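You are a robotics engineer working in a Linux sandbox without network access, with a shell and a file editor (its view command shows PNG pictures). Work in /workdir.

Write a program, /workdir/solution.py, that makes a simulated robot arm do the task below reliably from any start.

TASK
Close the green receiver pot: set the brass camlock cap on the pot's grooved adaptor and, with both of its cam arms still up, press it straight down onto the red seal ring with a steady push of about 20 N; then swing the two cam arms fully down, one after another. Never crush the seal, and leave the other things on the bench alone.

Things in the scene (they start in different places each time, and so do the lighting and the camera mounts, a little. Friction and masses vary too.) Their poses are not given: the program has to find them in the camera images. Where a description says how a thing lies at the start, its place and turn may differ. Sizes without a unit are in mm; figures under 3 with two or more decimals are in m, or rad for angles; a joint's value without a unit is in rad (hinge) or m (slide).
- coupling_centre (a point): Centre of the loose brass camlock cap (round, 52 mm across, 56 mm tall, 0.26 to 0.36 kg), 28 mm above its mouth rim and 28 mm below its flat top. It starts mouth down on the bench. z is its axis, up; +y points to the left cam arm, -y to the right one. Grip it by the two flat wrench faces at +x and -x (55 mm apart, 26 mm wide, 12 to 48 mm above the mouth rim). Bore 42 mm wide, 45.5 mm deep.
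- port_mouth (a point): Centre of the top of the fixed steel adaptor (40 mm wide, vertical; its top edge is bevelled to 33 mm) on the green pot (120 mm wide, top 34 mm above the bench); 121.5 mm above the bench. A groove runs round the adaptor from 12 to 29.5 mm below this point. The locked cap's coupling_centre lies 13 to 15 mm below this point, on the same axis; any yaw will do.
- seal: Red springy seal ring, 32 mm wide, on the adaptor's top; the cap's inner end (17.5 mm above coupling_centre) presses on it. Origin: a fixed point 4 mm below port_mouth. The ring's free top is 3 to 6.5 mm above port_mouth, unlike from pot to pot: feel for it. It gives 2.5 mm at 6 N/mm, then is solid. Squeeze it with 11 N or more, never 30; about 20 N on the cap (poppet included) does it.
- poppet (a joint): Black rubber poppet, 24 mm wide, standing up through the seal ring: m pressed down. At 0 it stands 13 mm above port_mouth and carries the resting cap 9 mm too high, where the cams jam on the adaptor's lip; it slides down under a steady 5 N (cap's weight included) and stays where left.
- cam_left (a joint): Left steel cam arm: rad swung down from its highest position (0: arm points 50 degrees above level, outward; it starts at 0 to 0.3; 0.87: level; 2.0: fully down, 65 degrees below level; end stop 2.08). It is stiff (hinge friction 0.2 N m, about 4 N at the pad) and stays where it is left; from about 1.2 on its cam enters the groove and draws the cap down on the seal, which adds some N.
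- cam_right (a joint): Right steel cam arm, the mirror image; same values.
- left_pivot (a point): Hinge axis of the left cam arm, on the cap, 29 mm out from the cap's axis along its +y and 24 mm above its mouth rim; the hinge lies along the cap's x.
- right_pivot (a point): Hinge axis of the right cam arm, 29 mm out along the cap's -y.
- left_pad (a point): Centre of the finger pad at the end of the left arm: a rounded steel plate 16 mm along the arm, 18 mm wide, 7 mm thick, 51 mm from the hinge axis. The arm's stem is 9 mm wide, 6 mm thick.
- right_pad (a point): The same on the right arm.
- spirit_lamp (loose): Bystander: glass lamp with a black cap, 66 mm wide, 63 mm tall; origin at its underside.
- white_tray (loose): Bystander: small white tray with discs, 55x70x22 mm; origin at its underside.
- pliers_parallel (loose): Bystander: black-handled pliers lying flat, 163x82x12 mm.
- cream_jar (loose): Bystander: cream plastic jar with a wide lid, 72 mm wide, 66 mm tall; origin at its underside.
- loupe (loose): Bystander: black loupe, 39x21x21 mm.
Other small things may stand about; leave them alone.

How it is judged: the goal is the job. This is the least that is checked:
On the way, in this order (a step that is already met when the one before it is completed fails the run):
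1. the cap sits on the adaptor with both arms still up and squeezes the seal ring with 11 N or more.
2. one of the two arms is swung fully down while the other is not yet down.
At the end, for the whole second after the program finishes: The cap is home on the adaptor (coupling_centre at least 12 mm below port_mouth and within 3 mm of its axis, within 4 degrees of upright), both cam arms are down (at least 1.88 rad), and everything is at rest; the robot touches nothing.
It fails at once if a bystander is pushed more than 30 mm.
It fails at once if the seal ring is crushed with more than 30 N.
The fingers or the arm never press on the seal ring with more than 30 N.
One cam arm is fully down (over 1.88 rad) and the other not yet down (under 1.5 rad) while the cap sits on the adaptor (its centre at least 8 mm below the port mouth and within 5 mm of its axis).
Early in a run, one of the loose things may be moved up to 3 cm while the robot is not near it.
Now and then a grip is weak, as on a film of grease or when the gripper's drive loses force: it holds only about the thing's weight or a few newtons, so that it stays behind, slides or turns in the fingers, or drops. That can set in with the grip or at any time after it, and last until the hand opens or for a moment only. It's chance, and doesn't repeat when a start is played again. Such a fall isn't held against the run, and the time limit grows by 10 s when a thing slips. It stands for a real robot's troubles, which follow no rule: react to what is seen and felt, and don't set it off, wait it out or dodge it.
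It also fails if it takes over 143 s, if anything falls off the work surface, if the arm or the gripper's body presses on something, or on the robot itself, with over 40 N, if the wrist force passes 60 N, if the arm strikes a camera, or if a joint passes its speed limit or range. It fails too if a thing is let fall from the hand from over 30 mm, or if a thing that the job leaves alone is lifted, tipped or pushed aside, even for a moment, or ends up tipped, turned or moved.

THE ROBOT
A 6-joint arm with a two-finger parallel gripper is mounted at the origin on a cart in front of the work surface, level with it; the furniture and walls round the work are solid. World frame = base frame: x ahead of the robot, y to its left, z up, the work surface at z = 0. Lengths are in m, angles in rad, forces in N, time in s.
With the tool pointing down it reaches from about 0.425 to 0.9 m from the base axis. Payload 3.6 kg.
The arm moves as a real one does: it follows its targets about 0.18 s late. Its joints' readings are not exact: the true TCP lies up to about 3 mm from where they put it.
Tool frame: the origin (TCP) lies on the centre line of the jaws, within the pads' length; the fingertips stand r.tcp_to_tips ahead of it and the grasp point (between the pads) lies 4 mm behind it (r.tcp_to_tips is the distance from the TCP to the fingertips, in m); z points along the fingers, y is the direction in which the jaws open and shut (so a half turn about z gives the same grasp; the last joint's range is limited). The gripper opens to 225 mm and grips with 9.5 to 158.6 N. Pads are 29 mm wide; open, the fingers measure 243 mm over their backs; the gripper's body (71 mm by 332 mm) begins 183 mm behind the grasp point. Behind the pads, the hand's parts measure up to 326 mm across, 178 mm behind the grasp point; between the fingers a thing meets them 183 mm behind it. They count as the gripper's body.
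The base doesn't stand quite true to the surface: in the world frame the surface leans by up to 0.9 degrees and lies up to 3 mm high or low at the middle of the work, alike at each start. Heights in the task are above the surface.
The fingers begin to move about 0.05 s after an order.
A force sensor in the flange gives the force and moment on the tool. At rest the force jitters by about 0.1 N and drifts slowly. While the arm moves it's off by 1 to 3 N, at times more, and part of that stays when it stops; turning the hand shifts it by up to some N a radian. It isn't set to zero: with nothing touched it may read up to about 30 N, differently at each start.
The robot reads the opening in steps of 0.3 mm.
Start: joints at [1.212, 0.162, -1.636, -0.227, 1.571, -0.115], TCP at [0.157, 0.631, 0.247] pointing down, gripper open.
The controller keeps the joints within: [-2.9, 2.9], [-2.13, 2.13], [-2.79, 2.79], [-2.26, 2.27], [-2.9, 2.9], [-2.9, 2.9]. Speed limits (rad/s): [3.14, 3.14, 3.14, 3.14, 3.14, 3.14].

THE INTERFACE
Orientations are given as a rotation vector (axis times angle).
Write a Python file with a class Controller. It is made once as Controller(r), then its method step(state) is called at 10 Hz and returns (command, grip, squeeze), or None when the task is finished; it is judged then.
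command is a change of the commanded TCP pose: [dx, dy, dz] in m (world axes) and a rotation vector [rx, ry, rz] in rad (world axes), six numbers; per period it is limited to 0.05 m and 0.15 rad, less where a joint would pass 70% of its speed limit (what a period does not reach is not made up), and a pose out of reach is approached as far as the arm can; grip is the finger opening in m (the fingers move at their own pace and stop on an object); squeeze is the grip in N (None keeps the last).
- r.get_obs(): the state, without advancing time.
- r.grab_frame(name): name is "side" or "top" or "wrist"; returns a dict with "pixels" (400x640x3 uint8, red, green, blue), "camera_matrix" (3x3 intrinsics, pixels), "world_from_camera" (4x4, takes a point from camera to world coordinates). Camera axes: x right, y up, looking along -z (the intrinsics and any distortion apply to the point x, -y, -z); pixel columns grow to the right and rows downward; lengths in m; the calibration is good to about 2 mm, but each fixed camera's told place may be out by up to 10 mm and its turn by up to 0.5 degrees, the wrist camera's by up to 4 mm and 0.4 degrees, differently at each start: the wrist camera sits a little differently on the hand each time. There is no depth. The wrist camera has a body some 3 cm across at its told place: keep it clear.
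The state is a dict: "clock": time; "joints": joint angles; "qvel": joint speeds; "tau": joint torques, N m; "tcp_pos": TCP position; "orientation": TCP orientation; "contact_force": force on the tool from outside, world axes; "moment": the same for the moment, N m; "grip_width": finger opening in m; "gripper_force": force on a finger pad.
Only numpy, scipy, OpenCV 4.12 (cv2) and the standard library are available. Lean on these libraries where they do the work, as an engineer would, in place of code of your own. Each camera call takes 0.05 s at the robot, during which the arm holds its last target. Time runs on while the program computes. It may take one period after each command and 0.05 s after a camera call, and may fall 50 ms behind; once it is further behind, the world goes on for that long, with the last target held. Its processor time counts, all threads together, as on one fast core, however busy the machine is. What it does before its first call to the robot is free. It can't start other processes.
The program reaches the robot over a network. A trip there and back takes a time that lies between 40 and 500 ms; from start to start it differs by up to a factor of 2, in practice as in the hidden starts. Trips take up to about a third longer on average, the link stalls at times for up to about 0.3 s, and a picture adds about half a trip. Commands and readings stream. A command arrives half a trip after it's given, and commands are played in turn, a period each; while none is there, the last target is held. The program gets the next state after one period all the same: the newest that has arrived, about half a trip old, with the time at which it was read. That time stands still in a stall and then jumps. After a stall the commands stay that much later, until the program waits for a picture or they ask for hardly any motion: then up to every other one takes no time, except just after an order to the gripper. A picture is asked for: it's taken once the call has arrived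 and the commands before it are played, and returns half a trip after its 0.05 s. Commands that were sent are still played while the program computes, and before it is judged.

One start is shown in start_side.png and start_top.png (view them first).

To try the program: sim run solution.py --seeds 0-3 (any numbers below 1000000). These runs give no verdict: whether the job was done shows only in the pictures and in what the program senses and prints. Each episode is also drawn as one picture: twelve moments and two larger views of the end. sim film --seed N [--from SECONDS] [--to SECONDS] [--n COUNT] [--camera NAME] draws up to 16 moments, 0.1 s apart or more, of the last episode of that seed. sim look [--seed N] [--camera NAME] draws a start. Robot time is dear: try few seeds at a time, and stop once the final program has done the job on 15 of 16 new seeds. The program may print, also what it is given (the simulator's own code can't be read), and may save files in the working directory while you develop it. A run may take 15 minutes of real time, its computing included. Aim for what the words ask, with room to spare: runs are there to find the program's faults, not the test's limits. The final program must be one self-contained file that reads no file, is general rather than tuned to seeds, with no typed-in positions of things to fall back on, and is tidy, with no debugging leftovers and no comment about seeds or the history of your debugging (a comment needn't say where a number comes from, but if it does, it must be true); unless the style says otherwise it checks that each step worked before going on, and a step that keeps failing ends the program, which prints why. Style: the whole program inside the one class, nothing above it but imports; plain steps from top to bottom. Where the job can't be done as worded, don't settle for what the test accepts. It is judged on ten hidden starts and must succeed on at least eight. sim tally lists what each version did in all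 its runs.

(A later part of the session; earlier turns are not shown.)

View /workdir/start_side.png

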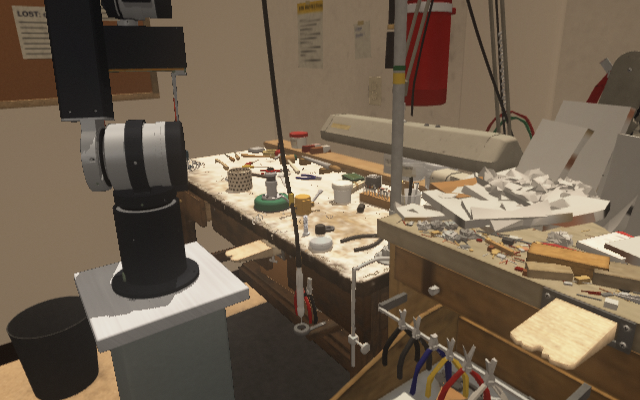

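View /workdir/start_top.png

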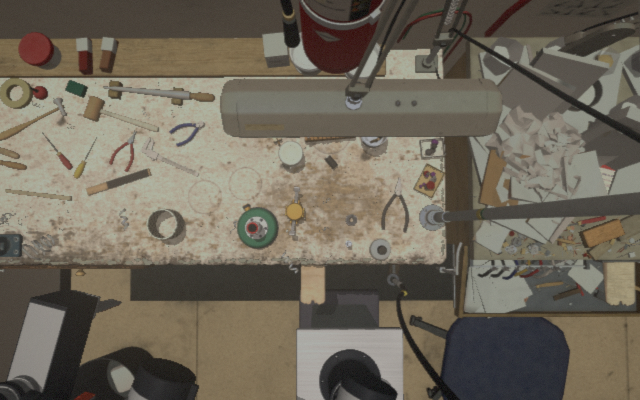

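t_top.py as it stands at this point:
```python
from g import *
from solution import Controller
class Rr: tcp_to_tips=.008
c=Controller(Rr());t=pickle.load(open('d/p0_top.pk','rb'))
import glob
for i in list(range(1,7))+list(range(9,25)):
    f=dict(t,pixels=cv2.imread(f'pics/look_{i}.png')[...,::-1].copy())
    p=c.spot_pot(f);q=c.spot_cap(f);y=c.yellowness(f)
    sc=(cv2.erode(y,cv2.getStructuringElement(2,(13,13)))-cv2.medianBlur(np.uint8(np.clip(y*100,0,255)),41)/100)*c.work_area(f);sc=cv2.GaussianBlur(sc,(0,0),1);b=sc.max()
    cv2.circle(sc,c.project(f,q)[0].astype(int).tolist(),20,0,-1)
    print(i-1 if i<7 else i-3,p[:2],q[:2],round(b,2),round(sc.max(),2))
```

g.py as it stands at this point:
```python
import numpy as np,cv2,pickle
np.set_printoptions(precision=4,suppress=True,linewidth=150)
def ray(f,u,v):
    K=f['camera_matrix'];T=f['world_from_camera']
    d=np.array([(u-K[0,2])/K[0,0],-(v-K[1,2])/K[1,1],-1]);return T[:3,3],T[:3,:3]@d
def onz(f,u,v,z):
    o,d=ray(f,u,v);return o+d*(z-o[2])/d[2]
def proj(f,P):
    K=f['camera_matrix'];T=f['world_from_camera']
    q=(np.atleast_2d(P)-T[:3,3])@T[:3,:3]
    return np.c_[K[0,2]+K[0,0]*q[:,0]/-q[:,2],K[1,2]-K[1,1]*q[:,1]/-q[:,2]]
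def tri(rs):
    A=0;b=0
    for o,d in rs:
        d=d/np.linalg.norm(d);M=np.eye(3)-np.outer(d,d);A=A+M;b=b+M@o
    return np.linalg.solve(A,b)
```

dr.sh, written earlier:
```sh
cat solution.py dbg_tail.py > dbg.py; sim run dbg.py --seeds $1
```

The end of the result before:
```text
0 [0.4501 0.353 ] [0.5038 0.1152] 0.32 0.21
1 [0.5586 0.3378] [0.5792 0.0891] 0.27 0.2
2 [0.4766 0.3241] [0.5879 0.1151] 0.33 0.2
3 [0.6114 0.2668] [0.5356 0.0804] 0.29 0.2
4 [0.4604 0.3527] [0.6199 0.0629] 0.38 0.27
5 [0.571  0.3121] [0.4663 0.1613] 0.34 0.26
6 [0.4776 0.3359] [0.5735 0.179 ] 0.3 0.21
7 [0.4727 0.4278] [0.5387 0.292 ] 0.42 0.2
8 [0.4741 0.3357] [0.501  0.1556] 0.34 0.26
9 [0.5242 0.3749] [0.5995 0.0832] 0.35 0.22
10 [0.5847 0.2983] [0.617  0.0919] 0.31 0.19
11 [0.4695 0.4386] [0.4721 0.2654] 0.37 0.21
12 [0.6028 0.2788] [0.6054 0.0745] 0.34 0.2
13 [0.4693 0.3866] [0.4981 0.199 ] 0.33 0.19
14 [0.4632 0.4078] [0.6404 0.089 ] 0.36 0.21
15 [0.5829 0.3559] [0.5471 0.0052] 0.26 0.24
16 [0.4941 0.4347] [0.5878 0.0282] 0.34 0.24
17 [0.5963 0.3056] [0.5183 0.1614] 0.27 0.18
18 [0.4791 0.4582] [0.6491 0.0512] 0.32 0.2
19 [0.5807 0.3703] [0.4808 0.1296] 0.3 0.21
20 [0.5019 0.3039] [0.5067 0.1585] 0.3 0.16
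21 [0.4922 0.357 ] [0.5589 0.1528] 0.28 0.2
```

```bash
cd /workdir; cat >> t_top.py <<'E'
    k=np.zeros((29,29),'f4');rr=np.hypot(*(np.indices(k.shape)-14));k[rr<=7]=1/(rr<=7).sum();m=(rr>=11)&(rr<=14);k[m]=-1/m.sum()
    s2=cv2.filter2D(y,-1,k)*c.work_area(f);b2=s2.max();cv2.circle(s2,c.project(f,q)[0].astype(int).tolist(),20,0,-1)
    print('      ',c.on_level(f,cv2.minMaxLoc(sc)[3],0),b2,s2.max(),c.on_level(f,cv2.minMaxLoc(s2)[3],0))
E
python3 t_top.py | grep '^   '
```

```bash
cd /workdir; bash dr.sh 0
```

```text
       [ 0.6451 -0.4514  0.    ] 0.3795479 0.16899523 [ 0.6511 -0.4516  0.    ]
       [ 0.6872 -0.4228  0.    ] 0.2970141 0.16914836 [ 0.6933 -0.4229  0.    ]
       [ 0.6812 -0.4226  0.    ] 0.3747394 0.17791972 [ 0.6872 -0.4228  0.    ]
       [ 0.6721 -0.4343  0.    ] 0.36088893 0.17617992 [ 0.6812 -0.4345  0.    ]
       [ 0.4368 -0.7132  0.    ] 0.4401751 0.2314183 [ 0.4368 -0.7044  0.    ]
       [ 0.4545 -0.708   0.    ] 0.37491524 0.2310364 [ 0.4515 -0.6962  0.    ]
       [ 0.4339 -0.7043  0.    ] 0.37002075 0.19796321 [ 0.4339 -0.6955  0.    ]
       [ 0.4663 -0.6967  0.    ] 0.4367935 0.18551792 [ 0.4663 -0.6879  0.    ]
       [ 0.4574 -0.7052  0.    ] 0.41226184 0.22972763 [ 0.4574 -0.6964  0.    ]
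       [ 0.4368 -0.7308  0.    ] 0.3945015 0.19762956 [ 0.4339 -0.7219  0.    ]
       [ 0.6783 -0.3958  0.    ] 0.34982672 0.17516479 [ 0.6813 -0.3958  0.    ]
       [ 0.6331 -0.4422  0.    ] 0.401136 0.17399234 [ 0.6391 -0.4424  0.    ]
       [ 0.4339 -0.7453  0.    ] 0.37863904 0.18608524 [ 0.6481 -0.4159  0.    ]
       [ 0.6872 -0.4436  0.    ] 0.36482674 0.15638377 [ 0.6902 -0.4437  0.    ]
       [ 0.6571 -0.4339  0.    ] 0.38692784 0.172704 [ 0.6661 -0.4341  0.    ]
       [ 0.4457 -0.7399  0.    ] 0.30949712 0.21031319 [ 0.4457 -0.734   0.    ]
       [ 0.4515 -0.7167  0.    ] 0.38286424 0.21600783 [ 0.4515 -0.7079  0.    ]
       [ 0.6842 -0.4405  0.    ] 0.33022782 0.1585743 [ 0.6932 -0.4408  0.    ]
       [ 0.6631 -0.4341  0.    ] 0.3939942 0.17008793 [ 0.6661 -0.4341  0.    ]
       [ 0.6662 -0.4163  0.    ] 0.376966 0.19343469 [ 0.6692 -0.4164  0.    ]
       [ 0.6692 -0.4104  0.    ] 0.35802057 0.14363699 [ 0.6752 -0.4106  0.    ]
       [ 0.6211 -0.4093  0.    ] 0.35604182 0.1836597 [ 0.6301 -0.4125  0.    ]
```

```text
seed 0: stopped at 15.23 s: the arm or the gripper's body pressed on something with over 40 N (arm forearm on flex_shaft_c7) (15.23 s)
  peaks (forces smoothed over 0.04 s; joint_speed as a share of its limit): {'wrist_N': 5.84, 'joint_speed': 0.33}
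  printed:
       0.0 s  camera correction [-2.13  3.75 -1.6   0.07 -0.13 -0.29], misfit 0.19 px
       6.9 s  port at [0.4427 0.3495 0.1223], ring radius 14.7 mm, misfit 0.87 px
      12.1 s  cap at [0.501  0.0962 0.025 ], heading 114.5, tilt 0.7, misfit 0.30 px
      12.1 s  gripping the wrench faces, yaw -66, lean 0
seed 0 drawn, picture: /workdir/pics/film_3_0.png
1 run
```

```bash
cd /workdir; sim film --seed 0 --from 9 --to 15.3 --n 6 --camera top; sim film --seed 0 --from 9 --to 15.3 --n 6 --camera side; ls pics | grep film
```

View /workdir/pics/film_3_0.png

```text
picture: /workdir/pics/part_0_0.png
picture: /workdir/pics/part_1_0.png
film_1_0.png
film_2_0.png
film_3_0.png
```

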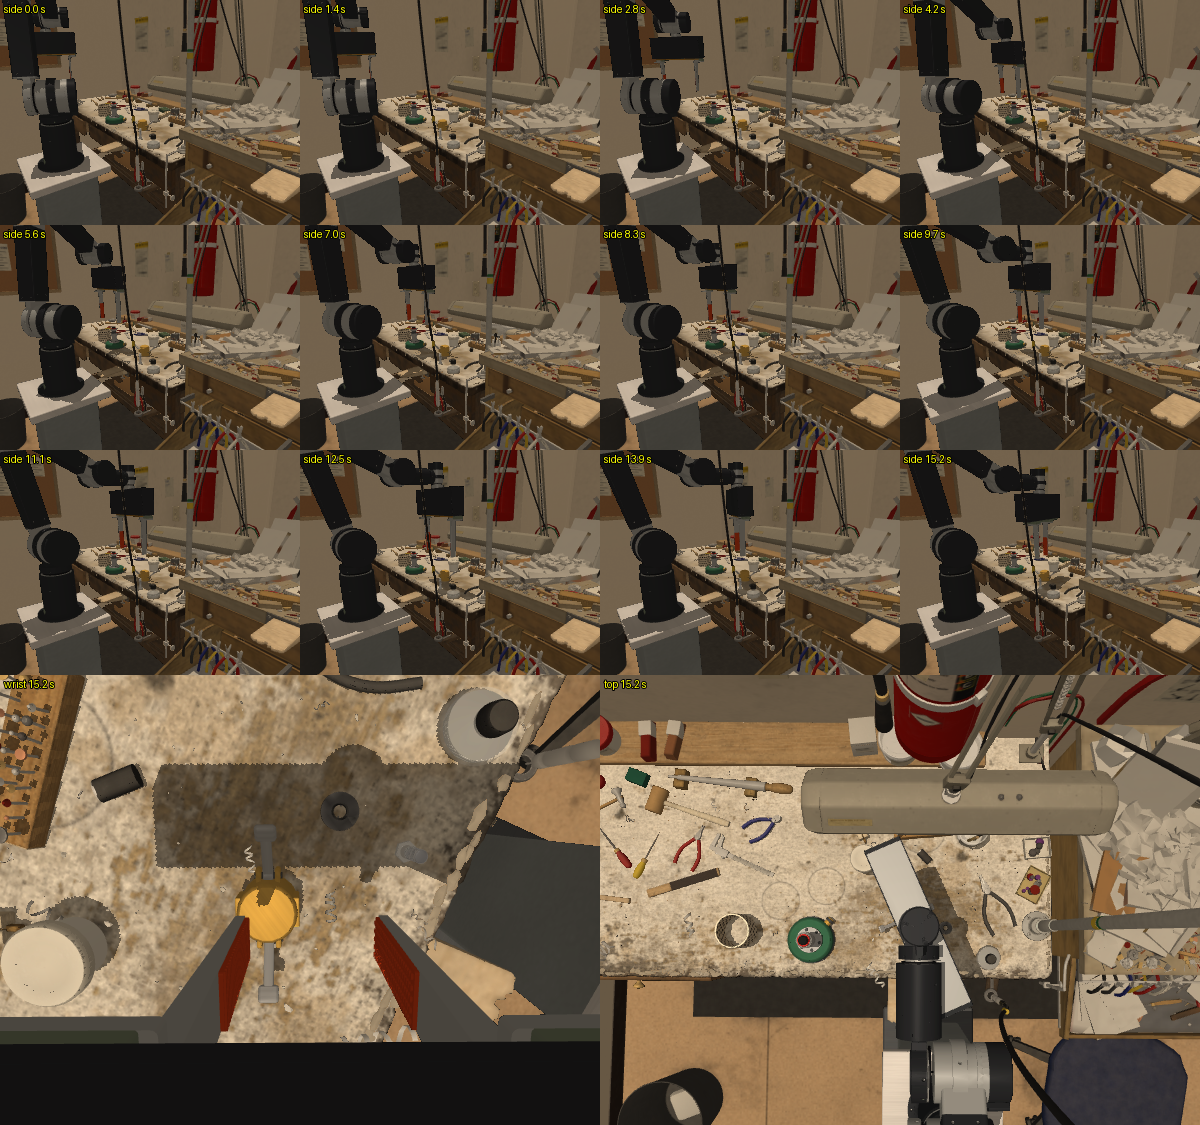

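```bash
cd /workdir; cat > a3.py <<'E'
from g import *
from scipy.spatial.transform import Rotation as R
from scipy.optimize import least_squares
fr,log=pickle.load(open('d/p1.pk','rb'))
S=[l[0] for l in log[::3]]
def fk(q,g):
    h,a,b,c,d,off,sh=g
    t1=q[1];t2=t1-q[2];t3=t2+q[3]      # angles from vertical, forward
    B=R.from_euler('z',q[0])
    u=lambda t:np.array([np.sin(t),0,np.cos(t)])
    p1=np.array([sh,0,h]);p2=p1+a*u(t1);p3=p2+b*u(t2);p4=p3+c*u(t3)+[0,off,0]
    return B.apply([p1,p2,p3,p4]),t3
def res(g): return np.concatenate([fk(s['joints'],g)[0][3]+g[4]*R.from_rotvec(s['orientation']).apply([0,0,1])-s['tcp_pos'] for s in S])
r=least_squares(res,[.25,.4,.4,.2,.4,.075,0]);print(r.x,r.fun.std(),[fk(s['joints'],r.x)[1] for s in S[::20]])
t=pickle.load(open('d/p0_top.pk','rb'));s=pickle.load(open('d/p0_side.pk','rb'))
side=np.array([(748,675),(742,590),(730,505),(716,430),(703,340),(692,250),(682,160),(673,80),(666,0)])/2.5
for uv in [(1022,765),(1021,785),(1030,820),(1050,860),(1080,905),(1115,950),(1158,998)]:
    z=np.linspace(0,1.1,1101);P=np.array([onz(t,uv[0]/2.5,uv[1]/2.5,k) for k in z]);q=proj(s,P)
    e=q[:,0]-np.interp(q[:,1],side[::-1,1],side[::-1,0]);i=abs(e).argmin();print(uv,P[i],e[i],q[i]*2.5)
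a=cv2.imread('pics/part_0_0.png');print(a.shape)
cv2.imwrite('m.png',np.vstack([np.hstack([cv2.resize(fr[i]['pixels'][...,::-1][y:y+300,x:x+380],None,fx=2.5,fy=2.5,interpolation=2) for i,x,y in ((10,0,0),(11,200,100))]),np.hstack([cv2.resize(fr[8]['pixels'][...,::-1][:300,60:440],None,fx=2.5,fy=2.5,interpolation=2),cv2.resize(cv2.imread('pics/film_3_0.png')[825:1125,800:1180],None,fx=2.5,fy=2.5,interpolation=2)])]))
print(fk(fr[10]['st']['joints'],r.x),proj(fr[11],fk(fr[10]['st']['joints'],r.x)[0]))
E
python3 a3.py
```

View /workdir/m.png

View /workdir/pics/part_0_0.png

```text
[0.2799 0.4294 0.3445 0.2409 0.3798 0.0748 0.    ] 3.0009080214673765e-11 [np.float64(1.5716886325950232), np.float64(1.5698978446572802), np.float64(1.5735934272687466), np.float64(1.5768618751118775), np.float64(1.5835556405407658)]
(1022, 765) [ 0.2818 -0.1187  0.219 ] -0.010834762771992246 [717.7904 439.7367]
(1021, 785) [ 0.2833 -0.0949  0.348 ] 0.018623071070464903 [697.7468 296.6386]
(1030, 820) [ 0.2859 -0.0712  0.521 ] 0.02752654079409922 [675.0459  97.5743]
(1050, 860) [ 0.327  -0.0238  0.835 ] 0.006700517822764596 [ 666.0168 -279.028 ]
(1080, 905) [0.3633 0.011  1.058 ] -0.010119808074591674 [ 665.9747 -552.291 ]
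(1115, 950) [0.3619 0.0107 1.1   ] -1.7979326189195035 [ 661.5052 -613.1345]
(1158, 998) [ 0.3489 -0.001   1.1   ] -4.527887745833482 [ 654.6803 -628.1684]
(600, 1200, 3)
(array([[ 0.    ,  0.    ,  0.2799],
       [-0.0314, -0.0024,  0.7081],
       [ 0.2684,  0.0208,  0.5401],
       [ 0.5029,  0.114 ,  0.5403]]), np.float64(1.570085229830997)) [[364.0042 431.8552]
 [391.1033 575.1269]
 [363.8445 339.5583]
 [313.1562 212.0733]]
```

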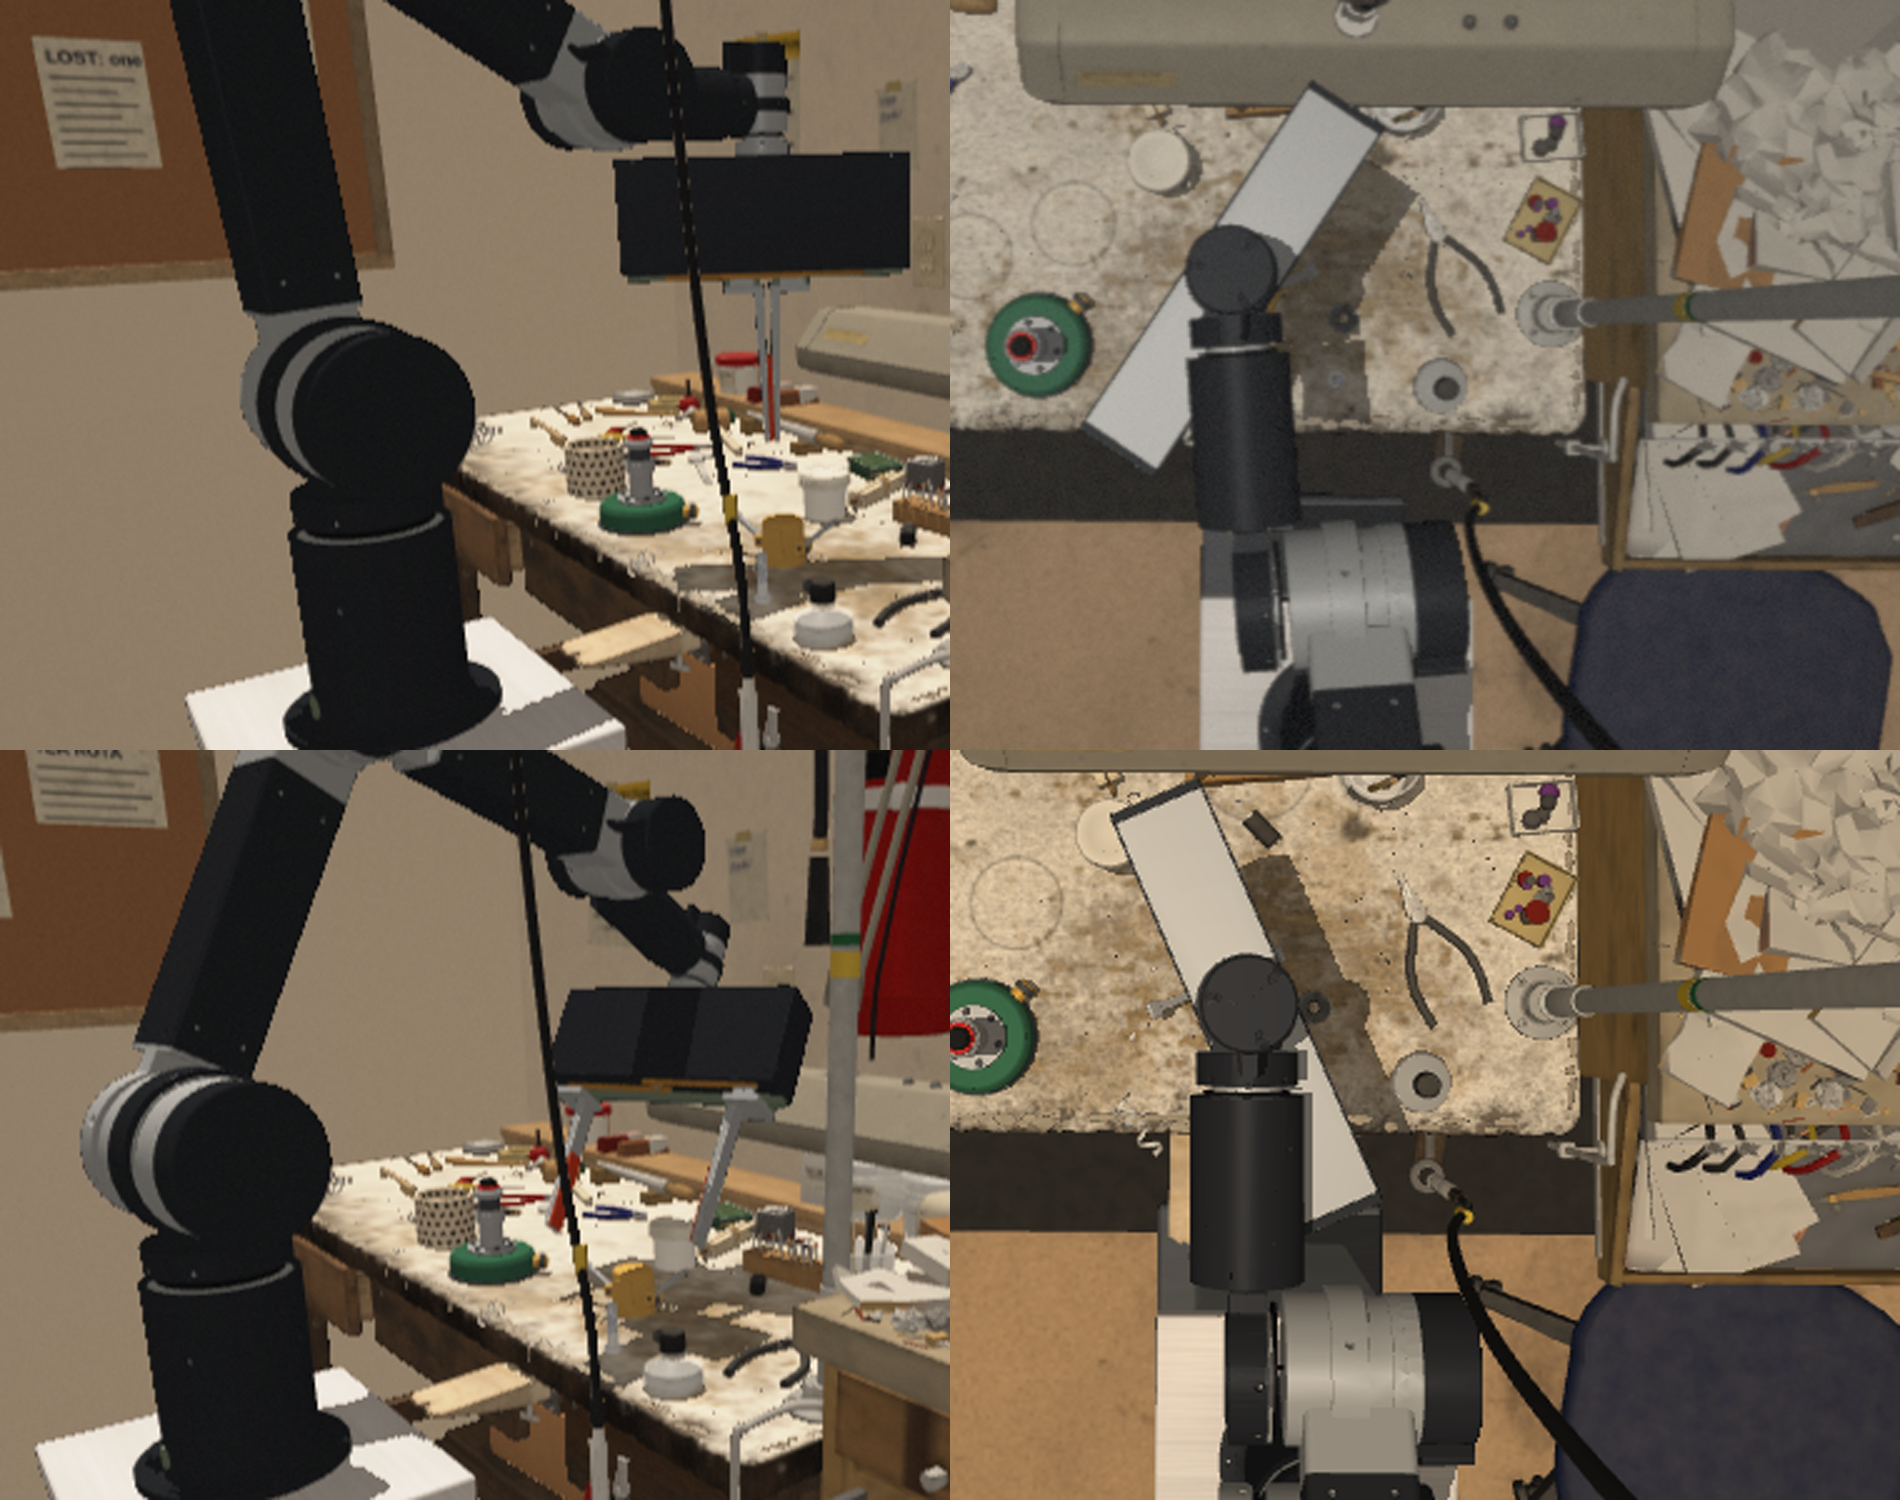

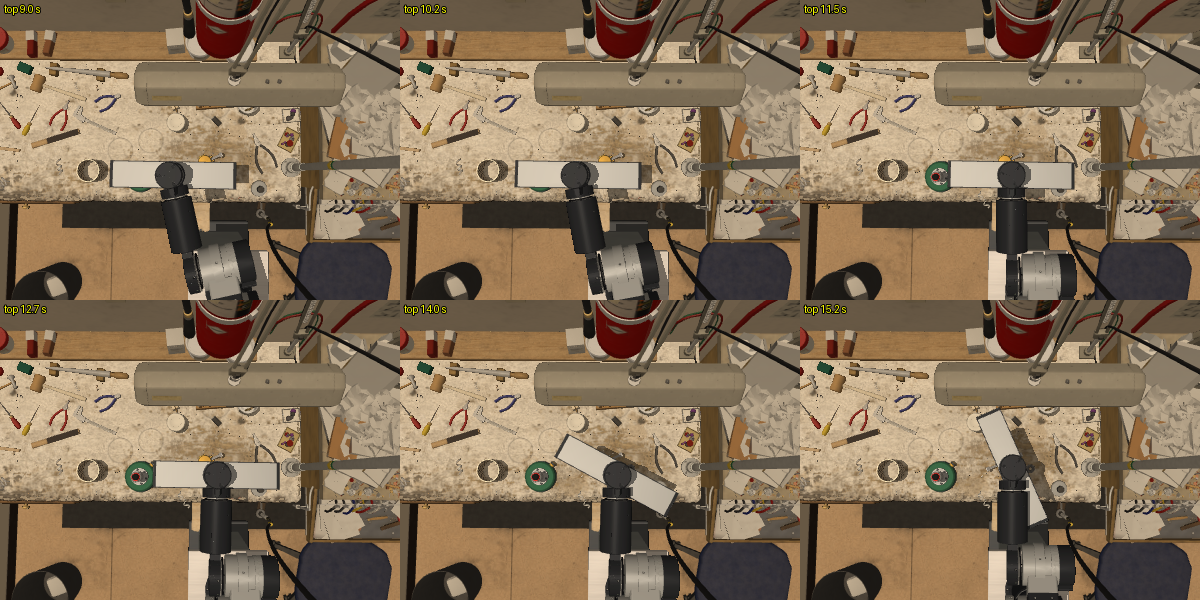

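```bash
cd /workdir; cat > p2_tail.py <<'E'

def _job(s):
    s.pos=np.array(s.state["tcp_pos"]); s.turn=Rotation.from_rotvec(s.state["orientation"])
    x=s.turn.apply([1,0,0]); s.yaw,s.lean=np.arctan2(x[1],x[0]),0.
    s.calibrate_wrist_camera()
    yield from s.move([.42,.42,.33],0.,0.)
    for p,yaw,lean in (([.36,.30,.45],-1.65,1.15),([.36,.28,.66],-1.65,1.35),([.50,.22,.64],-2.2,1.35),([.50,.22,.45],-2.2,1.15)):
        yield from s.move(p,yaw,lean,speed=.2); yield from s.settle(); s.picture('wrist'); s.say(str((s.state['joints'].round(2),s.sag())))
    yield from s.move([.48,.3,.3],-1.2,0.)
    for p,yaw,lean in (([.52,.36,.25],0,.7),([.52,.22,.25],-.3,.7)):
        yield from s.move(p,yaw,lean,speed=.2); yield from s.settle(); s.picture('wrist'); s.say(str((s.state['joints'].round(2),s.sag())))
    s.opening=0.
    yield from s.move([.54,.2,.2],0.,0.)
    for x,z,y0 in ((.63,.10,.11),(.58,.10,.11),(.63,.19,.12),(.50,.10,.12)):
        yield from s.move([x,y0+.02,z]); yield from s.move([x,y0,z]); yield from s.settle()
        taus=[]
        while s.pos[1]>-.03:
            yield s.go(s.pos-[0,.001,0]); taus.append(s.state['tau'][0])
            if len(taus)>14 and abs(taus[-1]-np.median(taus[10:]))>1.5: break
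        s.say(str((s.state['tcp_pos'].round(4),s.state['joints'].round(3),np.round(taus[-10:],1))))
        yield s.go(s.pos+[0,.012,0])
        yield from s.move([x,.14,z])
Controller.job=_job
E
cat solution.py p2_tail.py dbg_tail.py > p2.py; sim run p2.py --seeds 0
```

```text
seed 0: stopped at 10.10 s: the arm or the gripper's body pressed on something with over 40 N (10.1 s)
  peaks (forces smoothed over 0.04 s; joint_speed as a share of its limit): {'wrist_N': 50.77, 'joint_speed': 0.67}
  printed:
       0.0 s  camera correction [-2.13  3.75 -1.6   0.07 -0.13 -0.29], misfit 0.19 px
       7.8 s  (array([ 0.94,  0.85, -0.  ,  1.75,  1.03,  2.84]), array([-0.001, -0.001, -0.001]))
seed 0 drawn, picture: /workdir/pics/film_4_0.png
1 run
```

```bash
cd /workdir; cat > k.py <<'E'
from g import *
from scipy.spatial.transform import Rotation as R
def hand(yaw,lean): return R.from_euler("ZXY",[yaw,np.pi,lean])
def ik(p,Q):
    M=Q.as_matrix();z=M[:,2];W=np.array(p)-.3798*z
    j1=np.arctan2(W[1],W[0])-np.arcsin(.0748/np.hypot(*W[:2]));f=np.array([np.cos(j1),np.sin(j1),0]);n=np.array([-f[1],f[0],0])
    u=np.cross(z,n);u/=np.linalg.norm(u)
    J4=W-.0748*n-.2409*u;r,h=J4@f,J4[2]-.2799;D=np.hypot(r,h)
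    j3=-np.arccos((D*D-.4294**2-.3445**2)/(2*.4294*.3445));j2=np.arctan2(r,h)-np.arccos((D*D+.4294**2-.3445**2)/(2*D*.4294))
    j4=np.arctan2(u@f,u[2])-j2+j3;j5=np.arccos(z@n);j6=np.arctan2(M[:,1]@u,M[:,0]@u)
    return np.array([j1,j2,j3,j4,j5,j6]),J4,W
if __name__=='__main__':
    fr,log=pickle.load(open('d/p1.pk','rb'))
    for f in fr[::2]: s=f['st'];print(s['joints'],ik(s['tcp_pos'],R.from_rotvec(s['orientation']))[0])
    for p,y,l in (([.36,.30,.45],-1.65,1.15),([.28,.15,.5],-1.65,1.),([.45,.25,.5],-2.2,.9),([.45,.25,.55],-2.2,1.1),([.35,.25,.5],-1.8,.9),([.40,.25,.5],1.2,-.9),([.40,.25,.55],1.2,-1.1),([.30,.25,.45],1.57,-1.),([.52,.36,.25],0,.7),([.52,.22,.25],-.3,.7),([.52,.36,.25],0,.4),([.52,.22,.25],-.3,.4)): print(p,y,l,*ik(p,hand(y,l)))
E
python3 k.py
```

```text
[ 1.2117  0.1618 -1.6363 -0.2265  1.5708 -0.1153] [ 1.2117  0.1619 -1.6361 -0.2264  1.5708  0.1153]
[ 0.5375  0.0541 -2.0279 -0.512   1.5701  0.5375] [ 0.5374  0.0542 -2.0278 -0.512   1.5715 -0.5375]
[ 0.0787 -0.073  -2.1535 -0.5094  1.5699  1.2286] [ 0.0787 -0.0729 -2.1535 -0.5094  1.5717 -1.2286]
[ 0.0868 -0.0747 -2.4083 -0.7639  1.5698 -0.3333] [ 0.0867 -0.0746 -2.4082 -0.7639  1.5717  0.3333]
[ 0.1779  0.4775 -1.4307  0.248   1.4351 -0.2012] [ 0.1779  0.4776 -1.4305  0.248   1.7065  0.2012]
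[ 0.0773 -0.0735 -2.1537 -0.5101  1.5715 -0.9226] [ 0.0773 -0.0734 -2.1536 -0.5101  1.5701  0.9226]
[0.36, 0.3, 0.45] -1.65 1.15 [ 0.9308     nan     nan     nan  2.0777 -2.8904] [0.3802 0.5106 0.8181] [0.3874 0.6456 0.6051]
[0.28, 0.15, 0.5] -1.65 1.0 [ 0.8592  0.2981 -0.6415  1.5298  2.0914 -2.7646] [0.264  0.3061 0.8937] [0.3053 0.4686 0.7052]
[0.45, 0.25, 0.5] -2.2 0.9 [ 0.5711     nan     nan     nan  1.8584 -2.9047] [0.5341 0.3432 0.9195] [0.6251 0.4905 0.7361]
[0.45, 0.25, 0.55] -2.2 1.1 [ 0.589      nan     nan     nan  1.8837 -2.9762] [0.5953 0.3977 0.934 ] [0.6492 0.5237 0.7223]
[0.35, 0.25, 0.5] -1.8 0.9 [ 0.8025     nan     nan     nan  1.9847 -2.7856] [0.3577 0.3701 0.913 ] [0.4176 0.5397 0.7361]
[0.4, 0.25, 0.5] 1.2 -0.9 [0.7019    nan    nan    nan 1.9544 0.326 ] [0.4328 0.3659 0.9149] [0.5078 0.5273 0.7361]
[0.4, 0.25, 0.55] 1.2 -1.1 [0.7274    nan    nan    nan 1.9885 0.2278] [0.4831 0.4301 0.9314] [0.5227 0.5655 0.7223]
[0.3, 0.25, 0.45] 1.57 -1.0 [ 0.9692  0.4893 -0.5097  1.4811  2.0665  0.3546] [0.2782 0.4053 0.8453] [0.3003 0.5696 0.6552]
[0.52, 0.36, 0.25] 0 0.7 [ 0.7521  0.1346 -2.4429 -1.5582  2.0265 -0.6211] [0.1766 0.1652 0.4143] [0.2753 0.36   0.5405]
[0.52, 0.22, 0.25] -0.3 0.7 [ 0.612  -0.0326 -2.5472 -1.4199  2.1053 -0.7793] [0.154  0.1081 0.4301] [0.2863 0.2923 0.5405]
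[0.52, 0.36, 0.25] 0 0.4 [ 0.6239 -0.0104 -2.1572 -0.9066  1.8003 -0.5854] [0.2309 0.1662 0.5216] [0.3721 0.36   0.5998]
[0.52, 0.22, 0.25] -0.3 0.4 [ 0.4455 -0.1672 -2.2707 -0.8339  1.8381 -0.7047] [0.2033 0.0971 0.5284] [0.3787 0.2637 0.5998]
/workdir/k.py:9: RuntimeWarning: invalid value encountered in arccos
  j3=-np.arccos((D*D-.4294**2-.3445**2)/(2*.4294*.3445));j2=np.arctan2(r,h)-np.arccos((D*D+.4294**2-.3445**2)/(2*D*.4294))
```

```bash
cd /workdir; python3 - <<'E'
s=open('p2_tail.py').read()
a=s.index("    for p,yaw,lean in (([.36");b=s.index("    for p,yaw,lean in (([.52")
s=s[:a]+s[b:]
s=s.replace("(([.52,.36,.25],0,.7),([.52,.22,.25],-.3,.7))","(([.52,.40,.25],0,.4),([.52,.22,.25],-.3,.4))")
open('p2_tail.py','w').write(s)
E
cat solution.py p2_tail.py dbg_tail.py > p2.py; sim run p2.py --seeds 0
```

```text
seed 0: stopped at 24.07 s: the arm or the gripper's body pressed on something with over 40 N (arm forearm on flex_shaft_c8) (24.07 s)
  peaks (forces smoothed over 0.04 s; joint_speed as a share of its limit): {'wrist_N': 3.06, 'joint_speed': 0.37}
  printed:
       0.0 s  camera correction [-2.13  3.75 -1.6   0.07 -0.13 -0.29], misfit 0.19 px
       5.1 s  (array([ 0.68,  0.05, -2.08, -0.88,  1.32,  0.65]), array([8.44959318e-05, 3.18756339e-04, 5.49824619e-04]))
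       8.3 s  (array([ 0.45, -0.17, -2.27, -0.83,  1.3 ,  0.71]), array([5.36858943e-05, 3.65807326e-04, 4.57638177e-04]))
seed 0 drawn, picture: /workdir/pics/film_5_0.png
1 run
```

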